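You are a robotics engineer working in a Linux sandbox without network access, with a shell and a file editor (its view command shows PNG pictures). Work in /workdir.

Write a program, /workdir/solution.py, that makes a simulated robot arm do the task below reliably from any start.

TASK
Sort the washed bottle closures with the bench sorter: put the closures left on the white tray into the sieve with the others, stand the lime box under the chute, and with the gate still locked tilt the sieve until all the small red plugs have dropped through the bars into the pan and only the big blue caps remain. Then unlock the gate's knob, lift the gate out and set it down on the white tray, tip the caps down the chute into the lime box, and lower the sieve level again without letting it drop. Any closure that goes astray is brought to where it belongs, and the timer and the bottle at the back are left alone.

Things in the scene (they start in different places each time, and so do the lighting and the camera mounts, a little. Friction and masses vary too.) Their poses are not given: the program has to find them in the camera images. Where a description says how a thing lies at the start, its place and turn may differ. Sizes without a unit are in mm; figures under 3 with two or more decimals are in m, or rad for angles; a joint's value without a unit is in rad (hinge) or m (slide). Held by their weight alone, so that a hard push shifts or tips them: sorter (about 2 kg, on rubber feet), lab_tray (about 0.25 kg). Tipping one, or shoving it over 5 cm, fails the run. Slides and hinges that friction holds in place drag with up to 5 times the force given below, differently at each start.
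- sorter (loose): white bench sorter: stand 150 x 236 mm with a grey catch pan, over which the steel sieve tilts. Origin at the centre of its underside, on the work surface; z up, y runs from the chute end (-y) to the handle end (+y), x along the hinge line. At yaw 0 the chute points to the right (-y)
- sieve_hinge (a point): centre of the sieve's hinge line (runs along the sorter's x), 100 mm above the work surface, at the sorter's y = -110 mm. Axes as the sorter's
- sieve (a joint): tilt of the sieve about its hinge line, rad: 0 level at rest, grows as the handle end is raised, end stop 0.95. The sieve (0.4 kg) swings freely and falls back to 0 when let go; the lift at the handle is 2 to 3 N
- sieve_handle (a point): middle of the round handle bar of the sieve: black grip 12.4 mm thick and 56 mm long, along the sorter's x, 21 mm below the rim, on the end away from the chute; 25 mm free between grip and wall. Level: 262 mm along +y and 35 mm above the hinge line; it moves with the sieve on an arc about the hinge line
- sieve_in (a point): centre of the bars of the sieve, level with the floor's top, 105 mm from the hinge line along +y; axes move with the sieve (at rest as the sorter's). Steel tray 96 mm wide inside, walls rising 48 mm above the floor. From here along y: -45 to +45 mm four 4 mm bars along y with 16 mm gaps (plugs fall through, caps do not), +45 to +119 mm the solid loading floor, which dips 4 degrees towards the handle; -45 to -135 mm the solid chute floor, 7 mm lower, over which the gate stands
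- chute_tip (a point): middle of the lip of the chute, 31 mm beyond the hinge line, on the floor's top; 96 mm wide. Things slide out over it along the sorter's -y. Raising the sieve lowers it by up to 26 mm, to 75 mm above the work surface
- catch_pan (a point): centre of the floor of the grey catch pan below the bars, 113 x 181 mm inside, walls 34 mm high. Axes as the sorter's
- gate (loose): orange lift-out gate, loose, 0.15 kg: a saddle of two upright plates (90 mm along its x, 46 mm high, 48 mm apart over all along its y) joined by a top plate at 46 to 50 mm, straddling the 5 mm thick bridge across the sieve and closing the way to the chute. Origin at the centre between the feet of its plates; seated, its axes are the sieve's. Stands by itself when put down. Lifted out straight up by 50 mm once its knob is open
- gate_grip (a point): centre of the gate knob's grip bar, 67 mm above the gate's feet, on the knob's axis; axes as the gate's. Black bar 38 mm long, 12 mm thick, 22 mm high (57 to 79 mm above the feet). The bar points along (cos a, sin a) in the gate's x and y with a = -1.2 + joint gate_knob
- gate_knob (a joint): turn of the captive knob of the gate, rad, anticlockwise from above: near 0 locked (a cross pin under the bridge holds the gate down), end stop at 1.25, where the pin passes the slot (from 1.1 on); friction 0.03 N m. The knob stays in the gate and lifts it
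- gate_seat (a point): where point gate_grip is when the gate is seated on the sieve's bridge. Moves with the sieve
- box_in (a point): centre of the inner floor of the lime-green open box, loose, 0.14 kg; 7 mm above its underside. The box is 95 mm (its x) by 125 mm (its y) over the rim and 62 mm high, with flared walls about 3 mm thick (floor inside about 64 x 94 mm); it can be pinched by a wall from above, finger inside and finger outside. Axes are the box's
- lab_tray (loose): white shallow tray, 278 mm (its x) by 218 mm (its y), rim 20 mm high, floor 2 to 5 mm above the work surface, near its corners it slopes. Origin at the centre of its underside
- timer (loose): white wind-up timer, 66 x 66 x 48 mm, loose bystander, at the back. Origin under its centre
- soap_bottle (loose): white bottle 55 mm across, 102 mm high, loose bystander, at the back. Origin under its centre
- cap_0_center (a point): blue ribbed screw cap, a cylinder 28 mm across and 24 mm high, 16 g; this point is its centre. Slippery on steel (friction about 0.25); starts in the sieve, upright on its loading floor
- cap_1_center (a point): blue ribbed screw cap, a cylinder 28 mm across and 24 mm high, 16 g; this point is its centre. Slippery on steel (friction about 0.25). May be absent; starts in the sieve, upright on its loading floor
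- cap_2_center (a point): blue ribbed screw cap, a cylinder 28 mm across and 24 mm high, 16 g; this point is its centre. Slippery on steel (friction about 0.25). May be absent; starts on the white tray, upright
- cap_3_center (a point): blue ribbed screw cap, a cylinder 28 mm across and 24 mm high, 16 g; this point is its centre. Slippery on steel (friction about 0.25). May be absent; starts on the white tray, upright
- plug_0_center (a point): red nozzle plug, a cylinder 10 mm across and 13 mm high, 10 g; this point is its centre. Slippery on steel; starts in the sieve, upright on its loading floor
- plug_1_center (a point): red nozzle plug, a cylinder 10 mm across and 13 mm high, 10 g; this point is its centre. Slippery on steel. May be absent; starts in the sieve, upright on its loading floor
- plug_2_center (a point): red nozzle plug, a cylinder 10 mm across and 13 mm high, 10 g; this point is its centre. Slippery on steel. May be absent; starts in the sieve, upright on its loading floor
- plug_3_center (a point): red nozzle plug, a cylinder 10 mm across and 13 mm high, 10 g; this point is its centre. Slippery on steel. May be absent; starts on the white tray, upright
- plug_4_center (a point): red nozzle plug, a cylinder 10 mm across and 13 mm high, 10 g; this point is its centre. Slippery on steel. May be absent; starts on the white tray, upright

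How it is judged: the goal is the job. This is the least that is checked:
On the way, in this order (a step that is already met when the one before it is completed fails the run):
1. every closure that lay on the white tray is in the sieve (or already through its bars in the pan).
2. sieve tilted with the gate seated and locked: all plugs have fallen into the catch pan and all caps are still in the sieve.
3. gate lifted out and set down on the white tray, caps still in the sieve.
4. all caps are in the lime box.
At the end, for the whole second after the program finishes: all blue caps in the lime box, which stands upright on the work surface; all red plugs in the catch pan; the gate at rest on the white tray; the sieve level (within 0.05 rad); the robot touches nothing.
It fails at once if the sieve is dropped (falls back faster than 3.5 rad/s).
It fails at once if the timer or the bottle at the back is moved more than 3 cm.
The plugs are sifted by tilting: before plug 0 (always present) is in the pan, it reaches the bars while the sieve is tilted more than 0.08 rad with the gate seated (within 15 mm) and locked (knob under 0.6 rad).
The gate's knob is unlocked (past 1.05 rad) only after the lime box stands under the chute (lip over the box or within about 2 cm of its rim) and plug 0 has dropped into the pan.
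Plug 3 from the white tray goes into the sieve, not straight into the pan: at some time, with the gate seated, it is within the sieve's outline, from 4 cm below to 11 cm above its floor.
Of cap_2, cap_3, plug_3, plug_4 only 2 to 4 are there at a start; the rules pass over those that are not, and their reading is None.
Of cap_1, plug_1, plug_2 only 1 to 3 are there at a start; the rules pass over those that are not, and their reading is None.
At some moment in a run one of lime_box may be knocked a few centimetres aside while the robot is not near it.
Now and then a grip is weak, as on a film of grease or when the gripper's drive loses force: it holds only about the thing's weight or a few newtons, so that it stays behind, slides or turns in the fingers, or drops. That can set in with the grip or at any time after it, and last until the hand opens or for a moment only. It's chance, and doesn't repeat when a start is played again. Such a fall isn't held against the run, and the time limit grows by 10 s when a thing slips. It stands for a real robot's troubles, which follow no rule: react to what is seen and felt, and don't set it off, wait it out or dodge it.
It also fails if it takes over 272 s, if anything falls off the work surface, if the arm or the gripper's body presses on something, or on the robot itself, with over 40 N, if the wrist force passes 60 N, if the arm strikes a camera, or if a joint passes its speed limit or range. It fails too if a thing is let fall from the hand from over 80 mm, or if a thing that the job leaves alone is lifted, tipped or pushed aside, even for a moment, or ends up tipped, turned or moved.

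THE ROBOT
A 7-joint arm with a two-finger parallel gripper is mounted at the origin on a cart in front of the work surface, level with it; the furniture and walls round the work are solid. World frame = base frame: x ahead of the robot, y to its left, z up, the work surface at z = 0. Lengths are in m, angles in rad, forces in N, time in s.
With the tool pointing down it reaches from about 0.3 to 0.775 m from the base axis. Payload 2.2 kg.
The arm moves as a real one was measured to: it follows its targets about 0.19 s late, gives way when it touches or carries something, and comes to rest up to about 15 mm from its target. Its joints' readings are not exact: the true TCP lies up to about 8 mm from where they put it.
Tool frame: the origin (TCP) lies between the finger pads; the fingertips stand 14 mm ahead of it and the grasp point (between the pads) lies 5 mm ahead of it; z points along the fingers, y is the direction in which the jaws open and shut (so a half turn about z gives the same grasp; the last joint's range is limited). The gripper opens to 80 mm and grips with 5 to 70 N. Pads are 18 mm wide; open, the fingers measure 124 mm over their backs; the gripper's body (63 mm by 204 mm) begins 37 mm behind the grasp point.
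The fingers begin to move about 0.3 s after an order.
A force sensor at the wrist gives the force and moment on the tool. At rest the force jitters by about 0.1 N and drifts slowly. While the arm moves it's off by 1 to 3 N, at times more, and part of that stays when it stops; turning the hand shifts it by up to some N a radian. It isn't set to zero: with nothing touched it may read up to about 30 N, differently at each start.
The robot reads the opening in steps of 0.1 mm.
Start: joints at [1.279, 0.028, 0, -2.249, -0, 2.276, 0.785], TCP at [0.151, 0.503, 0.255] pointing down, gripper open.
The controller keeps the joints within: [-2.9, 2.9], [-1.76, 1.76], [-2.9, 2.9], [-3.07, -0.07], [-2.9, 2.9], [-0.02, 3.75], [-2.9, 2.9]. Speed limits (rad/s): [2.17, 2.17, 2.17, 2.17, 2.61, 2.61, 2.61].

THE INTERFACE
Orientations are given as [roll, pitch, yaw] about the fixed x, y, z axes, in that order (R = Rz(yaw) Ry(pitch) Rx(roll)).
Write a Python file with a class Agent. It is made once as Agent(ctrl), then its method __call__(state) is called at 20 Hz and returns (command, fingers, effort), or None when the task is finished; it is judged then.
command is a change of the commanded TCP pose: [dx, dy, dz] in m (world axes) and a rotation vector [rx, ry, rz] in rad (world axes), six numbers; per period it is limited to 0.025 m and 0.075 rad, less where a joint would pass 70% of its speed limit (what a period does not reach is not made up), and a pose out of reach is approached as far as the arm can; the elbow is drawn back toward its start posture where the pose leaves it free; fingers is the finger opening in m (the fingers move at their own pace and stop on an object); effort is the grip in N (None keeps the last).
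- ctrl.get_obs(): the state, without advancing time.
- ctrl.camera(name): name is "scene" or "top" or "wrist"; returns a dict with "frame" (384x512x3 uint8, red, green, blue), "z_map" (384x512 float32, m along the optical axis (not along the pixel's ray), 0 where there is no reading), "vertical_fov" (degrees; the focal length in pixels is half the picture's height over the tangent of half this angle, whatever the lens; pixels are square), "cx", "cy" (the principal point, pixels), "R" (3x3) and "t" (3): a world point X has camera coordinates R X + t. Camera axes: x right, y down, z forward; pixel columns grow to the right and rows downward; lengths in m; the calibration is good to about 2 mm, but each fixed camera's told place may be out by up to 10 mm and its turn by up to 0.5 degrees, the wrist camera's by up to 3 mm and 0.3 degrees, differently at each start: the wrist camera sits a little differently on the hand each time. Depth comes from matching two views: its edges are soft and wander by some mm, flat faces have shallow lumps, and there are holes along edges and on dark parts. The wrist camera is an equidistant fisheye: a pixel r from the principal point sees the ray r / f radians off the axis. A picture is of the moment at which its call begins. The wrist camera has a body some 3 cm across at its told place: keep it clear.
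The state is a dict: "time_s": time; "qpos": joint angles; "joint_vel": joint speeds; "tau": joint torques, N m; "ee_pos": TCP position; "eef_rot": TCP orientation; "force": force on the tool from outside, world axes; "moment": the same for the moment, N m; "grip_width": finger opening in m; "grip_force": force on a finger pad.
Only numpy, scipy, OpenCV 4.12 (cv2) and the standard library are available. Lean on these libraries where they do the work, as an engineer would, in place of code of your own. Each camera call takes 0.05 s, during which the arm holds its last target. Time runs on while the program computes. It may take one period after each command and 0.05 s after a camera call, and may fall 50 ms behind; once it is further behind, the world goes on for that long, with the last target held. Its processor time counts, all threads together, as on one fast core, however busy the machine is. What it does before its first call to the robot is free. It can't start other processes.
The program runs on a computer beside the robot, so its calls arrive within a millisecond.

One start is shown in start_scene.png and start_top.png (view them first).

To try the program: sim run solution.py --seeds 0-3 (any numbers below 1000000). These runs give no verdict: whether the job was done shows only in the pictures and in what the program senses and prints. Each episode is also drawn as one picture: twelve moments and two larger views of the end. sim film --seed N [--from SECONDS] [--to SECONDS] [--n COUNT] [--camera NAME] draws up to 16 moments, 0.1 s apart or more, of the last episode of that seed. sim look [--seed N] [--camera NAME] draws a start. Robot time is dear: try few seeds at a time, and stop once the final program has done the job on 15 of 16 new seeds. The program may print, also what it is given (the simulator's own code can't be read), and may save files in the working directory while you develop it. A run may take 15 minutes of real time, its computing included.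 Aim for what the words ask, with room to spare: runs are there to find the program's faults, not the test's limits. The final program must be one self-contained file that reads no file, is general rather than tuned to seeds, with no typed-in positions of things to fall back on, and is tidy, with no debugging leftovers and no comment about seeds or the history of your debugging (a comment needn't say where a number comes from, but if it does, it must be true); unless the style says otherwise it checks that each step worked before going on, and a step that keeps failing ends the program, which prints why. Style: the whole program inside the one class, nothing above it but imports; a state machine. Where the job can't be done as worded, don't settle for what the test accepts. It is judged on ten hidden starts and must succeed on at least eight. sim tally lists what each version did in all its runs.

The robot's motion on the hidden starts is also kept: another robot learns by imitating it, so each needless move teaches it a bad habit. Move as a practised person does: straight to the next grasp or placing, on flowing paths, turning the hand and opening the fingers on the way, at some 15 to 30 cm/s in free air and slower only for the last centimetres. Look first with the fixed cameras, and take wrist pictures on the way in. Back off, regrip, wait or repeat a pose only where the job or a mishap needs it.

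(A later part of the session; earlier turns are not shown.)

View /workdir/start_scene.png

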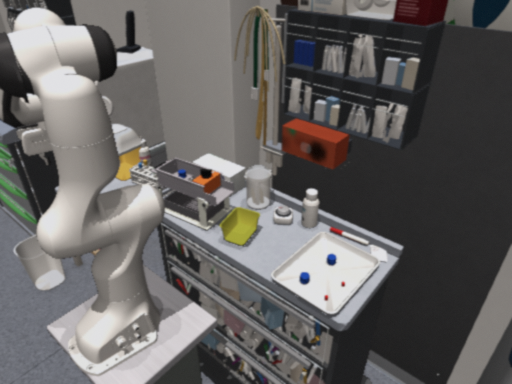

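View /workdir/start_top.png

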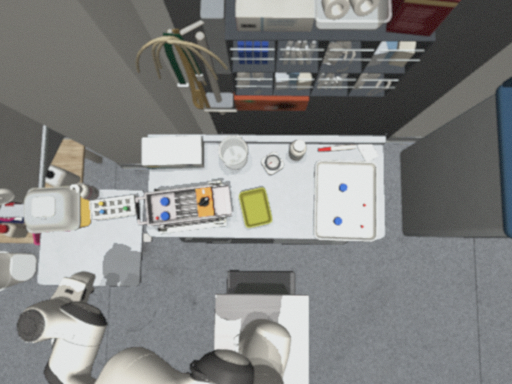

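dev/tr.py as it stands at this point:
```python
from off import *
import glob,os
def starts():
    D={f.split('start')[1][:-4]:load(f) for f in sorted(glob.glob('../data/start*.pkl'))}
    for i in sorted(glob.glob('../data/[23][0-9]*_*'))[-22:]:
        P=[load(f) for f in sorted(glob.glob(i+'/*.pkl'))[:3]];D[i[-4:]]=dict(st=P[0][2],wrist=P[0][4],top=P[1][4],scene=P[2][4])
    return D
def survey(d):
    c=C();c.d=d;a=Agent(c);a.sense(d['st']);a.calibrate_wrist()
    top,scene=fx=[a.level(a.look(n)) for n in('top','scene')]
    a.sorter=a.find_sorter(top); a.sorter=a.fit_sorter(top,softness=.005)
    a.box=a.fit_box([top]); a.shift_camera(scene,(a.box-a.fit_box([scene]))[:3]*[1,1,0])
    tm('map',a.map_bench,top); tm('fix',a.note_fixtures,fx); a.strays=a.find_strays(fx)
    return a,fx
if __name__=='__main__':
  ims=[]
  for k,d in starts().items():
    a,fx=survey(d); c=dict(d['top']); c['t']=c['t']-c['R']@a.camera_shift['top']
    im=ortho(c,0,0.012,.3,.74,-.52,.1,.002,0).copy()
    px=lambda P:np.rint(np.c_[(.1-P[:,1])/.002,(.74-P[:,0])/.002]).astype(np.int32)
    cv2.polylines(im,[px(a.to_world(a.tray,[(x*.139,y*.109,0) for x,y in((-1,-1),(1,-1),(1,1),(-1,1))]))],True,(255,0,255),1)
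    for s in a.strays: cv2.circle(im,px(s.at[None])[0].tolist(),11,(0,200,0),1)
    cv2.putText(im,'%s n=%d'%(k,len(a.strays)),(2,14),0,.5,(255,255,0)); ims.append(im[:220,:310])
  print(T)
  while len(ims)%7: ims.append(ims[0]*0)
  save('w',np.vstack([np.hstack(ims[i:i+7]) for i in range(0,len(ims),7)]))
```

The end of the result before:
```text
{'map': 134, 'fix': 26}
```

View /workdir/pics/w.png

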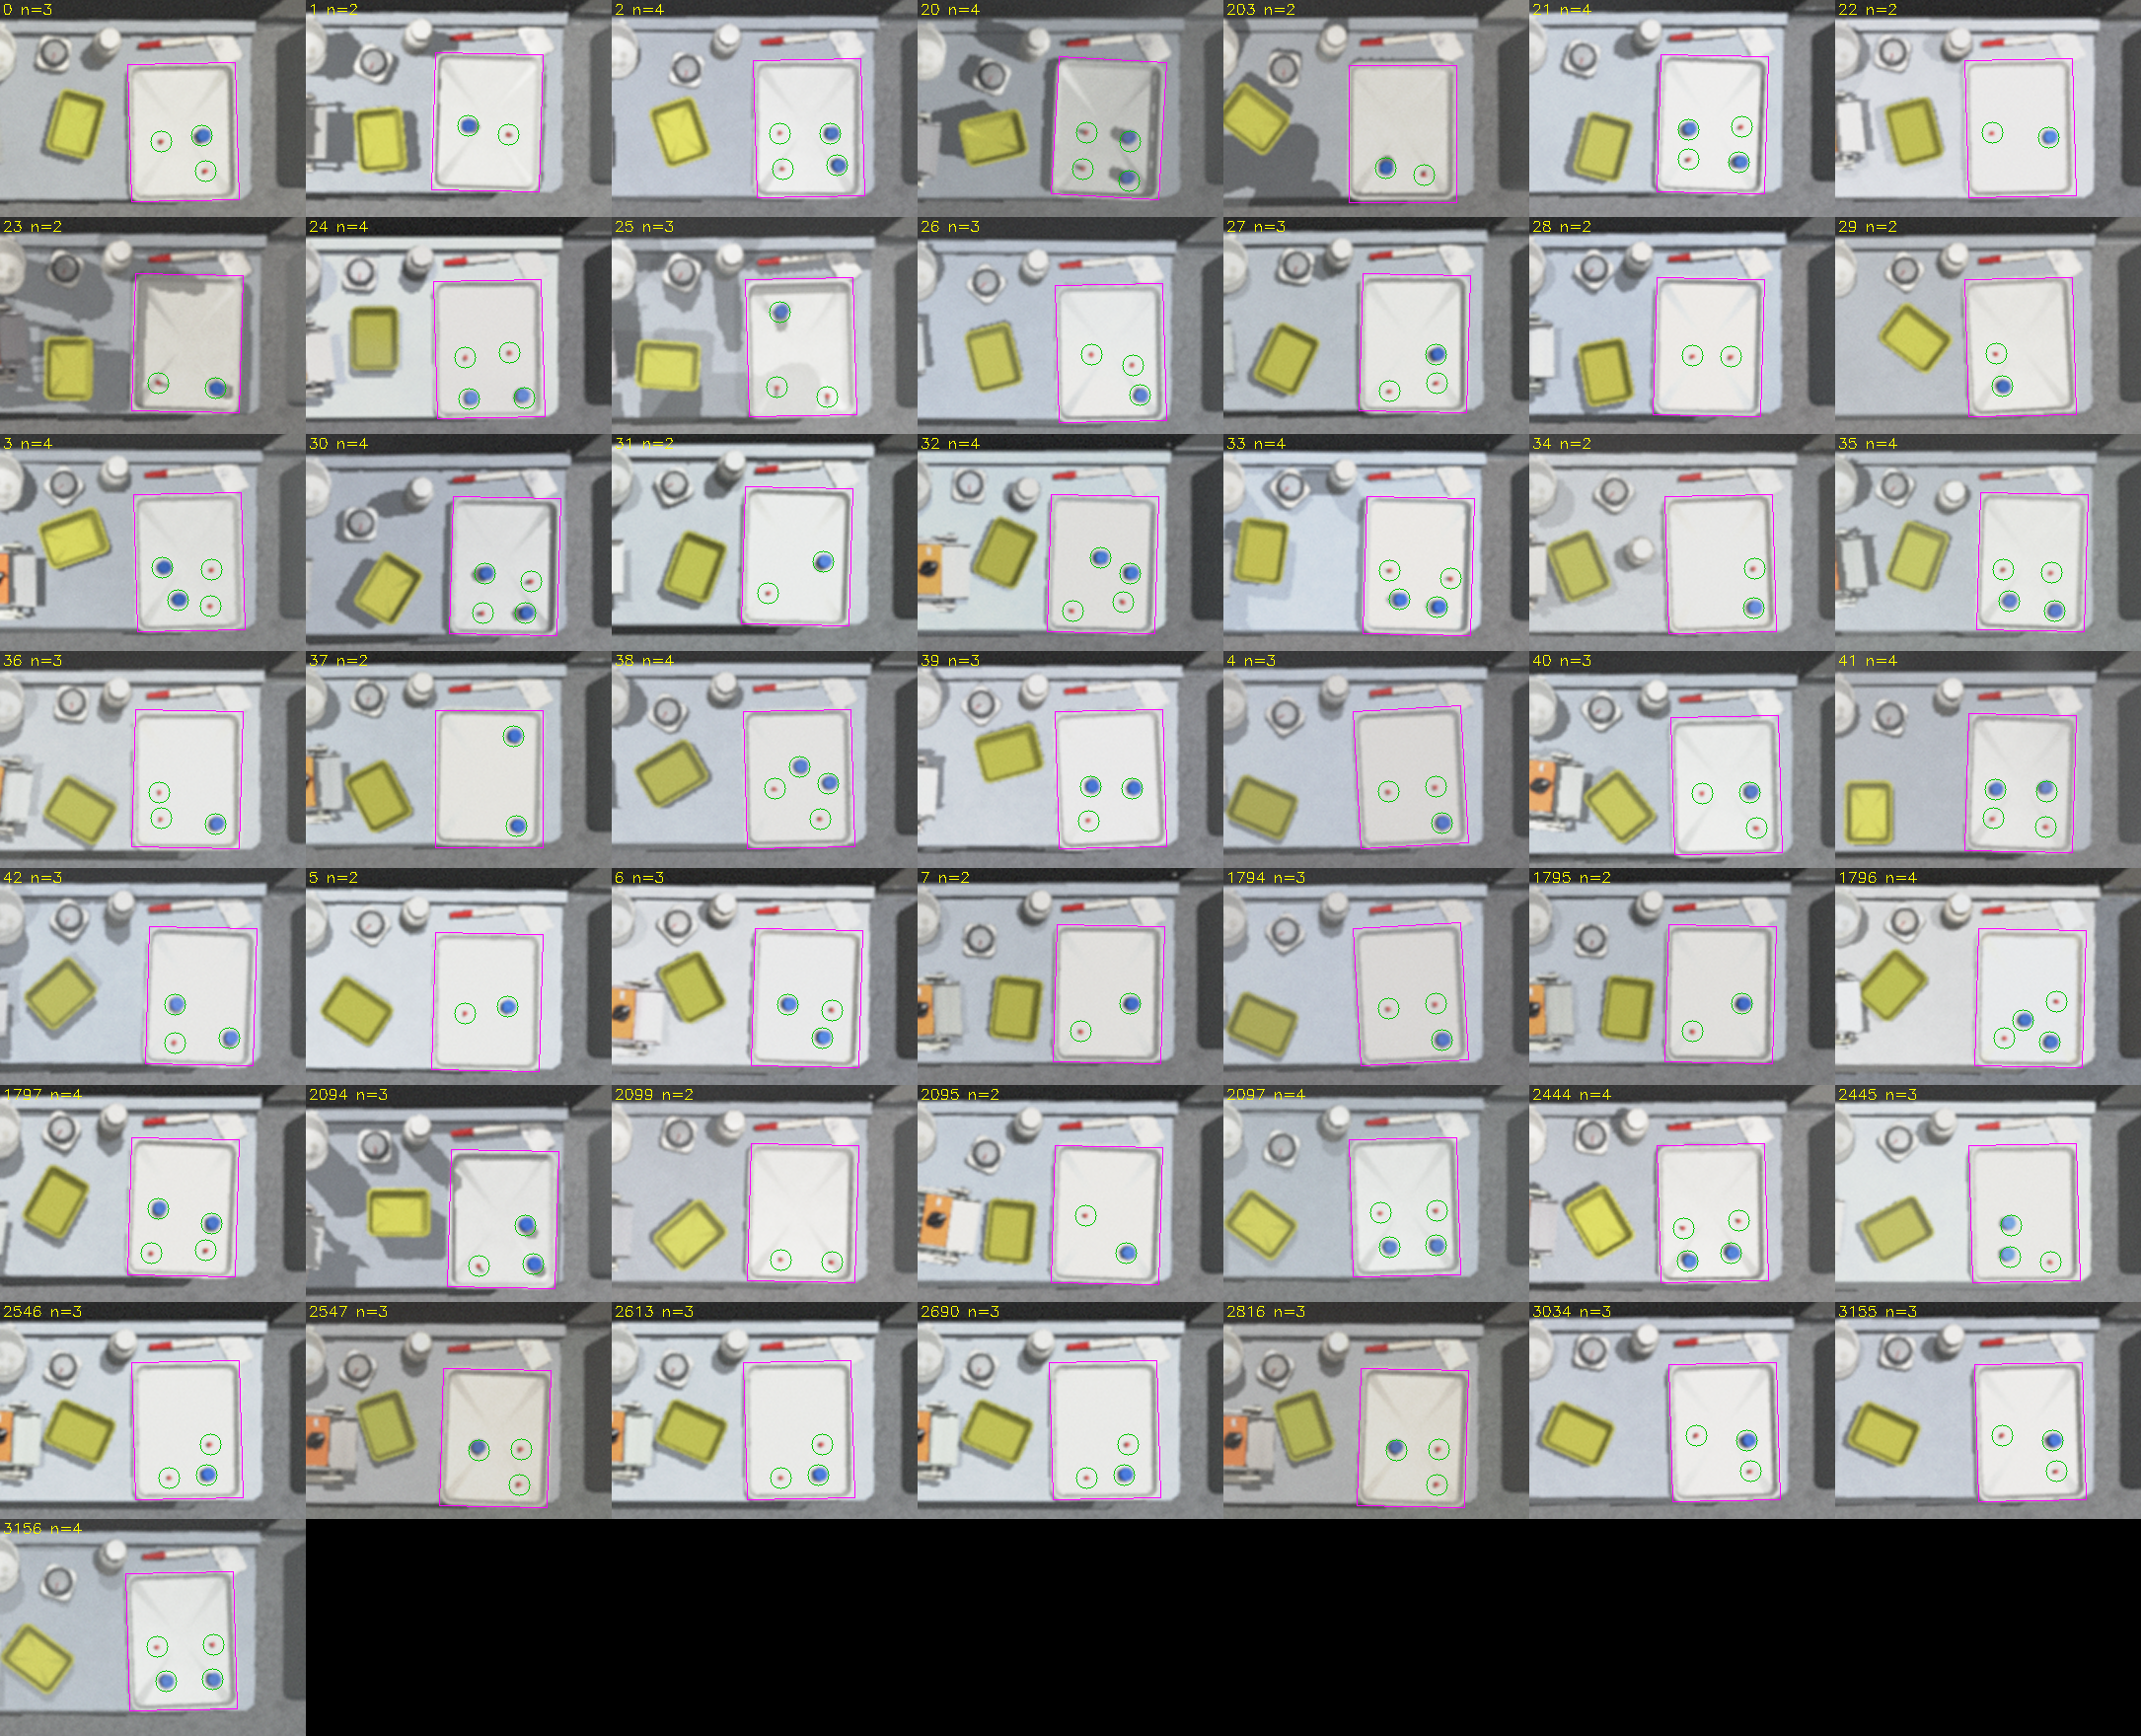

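```bash
cd /workdir/dev; cat > pl.py <<'E'
from tr import *
ims=[]
for k,d in list(starts().items())[:32]:
    a,fx=survey(d); a.note_load(fx[0]); out=[]
    try:
        for s in sorted(a.strays,key=lambda c:c.kind):
            r=a.plan_release(s.kind); g,o,_=a.plan_closure_grasp(s,r[3]); l=a.pose_in(a.sorter,r); a.loaded.append((s.kind,l[:2])); out.append('%s o%d l%.1f z%d'%(s.kind,o*1e3,np.hypot(*g[4:]),l[2]*1e3))
        m=a.plan_box_move(); out.append('box cost %.1f'%m.cost)
    except a.Mishap as e: out.append('MISHAP '+str(e))
    n,lab,st,_=cv2.connectedComponentsWithStats((a.bench>.035).astype(np.uint8))
    tall=[(int(a.bench[lab==i].max()*1e3),int(np.sqrt(st[i,4]*4/np.pi)*2)) for i in range(1,n) if st[i,1]<225 and 50<st[i,0]<370]
    print(k,a.sorter.round(2),out,tall)
    R=a.relief(); ims.append(hm(R)[::-1,::-1][30:250,40:540])
save('w',np.vstack([np.hstack(ims[i:i+4]) for i in range(0,32,4)]))
E
OPENBLAS_NUM_THREADS=1 python3 pl.py
```

View /workdir/pics/w.png

```text
0 [0.46 0.12 0.   0.09] ['cap o43 l0.0 z136', 'plug o28 l0.0 z136', 'plug o28 l0.0 z136', 'box cost 0.4'] [(155, 94), (52, 51), (134, 47), (38, 11)]
1 [ 0.47  0.09  0.   -0.04] ['cap o43 l0.0 z136', 'plug o28 l0.0 z136', 'box cost 0.2'] [(52, 53), (156, 90), (135, 50), (39, 11)]
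2 [ 0.45  0.13 -0.    0.03] ['cap o43 l0.0 z136', 'cap o43 l0.0 z149', 'plug o28 l0.0 z150', 'plug o28 l0.0 z150', 'box cost 0.4'] [(53, 51), (158, 91), (140, 47), (37, 9), (39, 14), (35, 10)]
20 [ 0.43  0.09 -0.   -0.1 ] ['cap o43 l0.0 z136', 'cap o43 l0.0 z149', 'plug o28 l0.0 z150', 'plug o28 l0.0 z150', 'box cost 1.3'] [(51, 51), (156, 93), (139, 46), (37, 12), (37, 14)]
203 [ 0.44  0.15  0.   -0.05] ['cap o43 l0.0 z136', 'plug o28 l0.0 z150', 'box cost 1.0'] [(49, 49), (155, 90), (135, 50)]
21 [0.48 0.14 0.   0.09] ['cap o43 l0.0 z136', 'cap o43 l0.0 z149', 'plug o28 l0.0 z150', 'plug o28 l0.0 z150', 'box cost 0.4'] [(157, 91), (49, 45), (138, 45)]
22 [0.48 0.07 0.   0.12] ['cap o43 l0.0 z136', 'plug o28 l0.0 z150', 'box cost 0.2'] [(156, 93), (138, 46), (48, 48)]
23 [0.48 0.08 0.   0.08] ['cap o43 l0.0 z136', 'plug o28 l0.0 z150', 'box cost 0.2'] [(158, 91), (51, 56), (138, 49)]
24 [0.45 0.08 0.   0.13] ['cap o43 l0.0 z149', 'cap o43 l0.7 z149', 'plug o28 l0.0 z150', 'plug o28 l0.0 z150', 'box cost 0.2'] [(157, 92), (49, 50), (137, 46), (37, 9)]
25 [ 0.45  0.12 -0.    0.1 ] ['cap o43 l0.0 z136', 'plug o28 l0.0 z150', 'plug o28 l0.0 z150', 'box cost 1.2'] [(155, 91), (49, 48), (137, 53), (36, 9)]
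26 [0.47 0.11 0.   0.07] ['cap o43 l0.0 z149', 'plug o28 l0.0 z150', 'plug o28 l0.0 z150', 'box cost 0.3'] [(152, 89), (51, 51), (137, 49), (35, 10)]
27 [ 0.47  0.11 -0.    0.06] ['cap o43 l0.0 z136', 'plug o28 l0.0 z150', 'plug o28 l0.0 z136', 'box cost 0.5'] [(157, 91), (51, 49), (143, 46), (35, 10), (35, 9), (36, 9)]
28 [ 0.46  0.08  0.   -0.01] ['plug o28 l0.0 z150', 'plug o28 l0.0 z150', 'box cost 0.2'] [(154, 90), (48, 50), (137, 45), (36, 10)]
29 [ 0.43  0.14 -0.   -0.07] ['cap o43 l0.0 z149', 'plug o28 l0.0 z136', 'box cost 1.0'] [(156, 93), (52, 48), (137, 46), (35, 9)]
3 [0.44 0.06 0.   0.  ] ['cap o43 l0.0 z149', 'cap o43 l0.0 z149', 'plug o28 l0.0 z150', 'plug o28 l0.0 z150', 'box cost 1.3'] [(160, 90), (52, 54), (138, 48), (40, 9), (39, 14)]
30 [ 0.43  0.12 -0.   -0.09] ['cap o43 l0.0 z136', 'cap o43 l0.0 z149', 'plug o28 l0.0 z150', 'plug o28 l0.0 z150', 'box cost 0.5'] [(52, 56), (156, 89), (136, 47), (38, 12)]
31 [ 0.46  0.11  0.   -0.02] ['cap o43 l0.0 z136', 'plug o28 l0.0 z150', 'box cost 0.4'] [(155, 89), (49, 47), (138, 49), (50, 12)]
32 [ 0.46  0.03  0.   -0.01] ['cap o43 l0.0 z149', 'cap o43 l0.0 z149', 'plug o28 l0.0 z150', 'plug o28 l0.0 z150', 'box cost 0.5'] [(136, 52), (155, 91), (48, 47), (89, 9)]
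33 [ 0.46  0.11  0.   -0.03] ['cap o43 l0.0 z136', 'cap o43 l0.0 z149', 'plug o28 l0.0 z136', 'plug o28 l0.0 z150', 'box cost 0.1'] [(156, 93), (50, 50), (139, 50), (39, 12)]
34 [ 0.46  0.09 -0.   -0.02] ['cap o43 l0.0 z136', 'plug o28 l0.0 z150', 'box cost 7.0'] [(140, 53), (154, 89), (51, 59), (38, 21), (35, 11), (35, 10), (36, 11), (35, 9), (37, 10), (36, 9), (36, 16), (36, 18), (37, 10)]
35 [0.47 0.07 0.   0.13] ['cap o43 l0.0 z149', 'cap o43 l0.0 z149', 'plug o28 l0.0 z150', 'plug o28 l0.0 z150', 'box cost 0.5'] [(137, 47), (156, 94), (48, 45)]
36 [ 0.44  0.07  0.   -0.13] ['cap o43 l0.0 z136', 'plug o28 l0.0 z150', 'plug o28 l0.0 z150', 'box cost 1.3'] [(154, 89), (136, 47), (48, 43), (35, 11)]
37 [0.47 0.06 0.   0.06] ['cap o43 l0.0 z149', 'cap o43 l0.0 z149', 'box cost 0.5'] [(152, 92), (51, 54), (135, 46), (37, 11)]
38 [0.47 0.15 0.   0.06] ['cap o43 l0.0 z136', 'cap o43 l0.0 z149', 'plug o28 l0.0 z150', 'plug o28 l0.0 z136', 'box cost 1.5'] [(156, 89), (48, 51), (135, 49), (35, 11)]
39 [ 0.45  0.09 -0.   -0.04] ['cap o43 l0.0 z149', 'cap o43 l0.0 z149', 'plug o28 l0.0 z150', 'box cost 1.3'] [(162, 91), (56, 57), (139, 46), (37, 15), (37, 21), (37, 14), (35, 10), (37, 14), (38, 9), (35, 9), (37, 19), (35, 11), (36, 9)]
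4 [ 0.49  0.12 -0.    0.12] ['cap o43 l0.0 z136', 'plug o28 l0.0 z150', 'plug o28 l0.0 z150', 'box cost 1.1'] [(57, 57), (156, 91), (136, 47), (35, 9), (36, 16), (36, 11)]
40 [ 0.45  0.03 -0.   -0.09] ['cap o43 l0.0 z136', 'plug o28 l0.0 z150', 'plug o28 l0.0 z150', 'box cost 0.8'] [(157, 95), (48, 48), (137, 50), (46, 11), (36, 16)]
41 [ 0.44  0.15  0.   -0.14] ['cap o43 l0.0 z149', 'cap o43 l0.0 z149', 'plug o28 l0.0 z150', 'plug o28 l0.0 z150', 'box cost 0.2'] [(154, 90), (47, 49), (136, 49)]
42 [ 0.45  0.11  0.   -0.04] ['cap o43 l0.0 z136', 'cap o43 l0.0 z149', 'plug o28 l0.0 z150', 'box cost 1.8'] [(158, 91), (51, 51), (139, 45), (38, 9), (36, 11), (37, 9)]
5 [0.49 0.14 0.   0.13] ['cap o43 l0.0 z136', 'plug o28 l0.0 z150', 'box cost 0.9'] [(156, 90), (48, 46), (138, 50)]
6 [ 0.44  0.03 -0.   -0.06] ['cap o43 l0.0 z136', 'cap o43 l0.0 z149', 'plug o28 l0.0 z150', 'box cost 0.6'] [(157, 93), (49, 51), (138, 46)]
7 [0.45 0.05 0.   0.04] ['cap o43 l0.0 z149', 'plug o28 l0.0 z150', 'box cost 0.2'] [(53, 52), (160, 89), (141, 45), (40, 12), (35, 11), (35, 14), (36, 11), (35, 11)]
```

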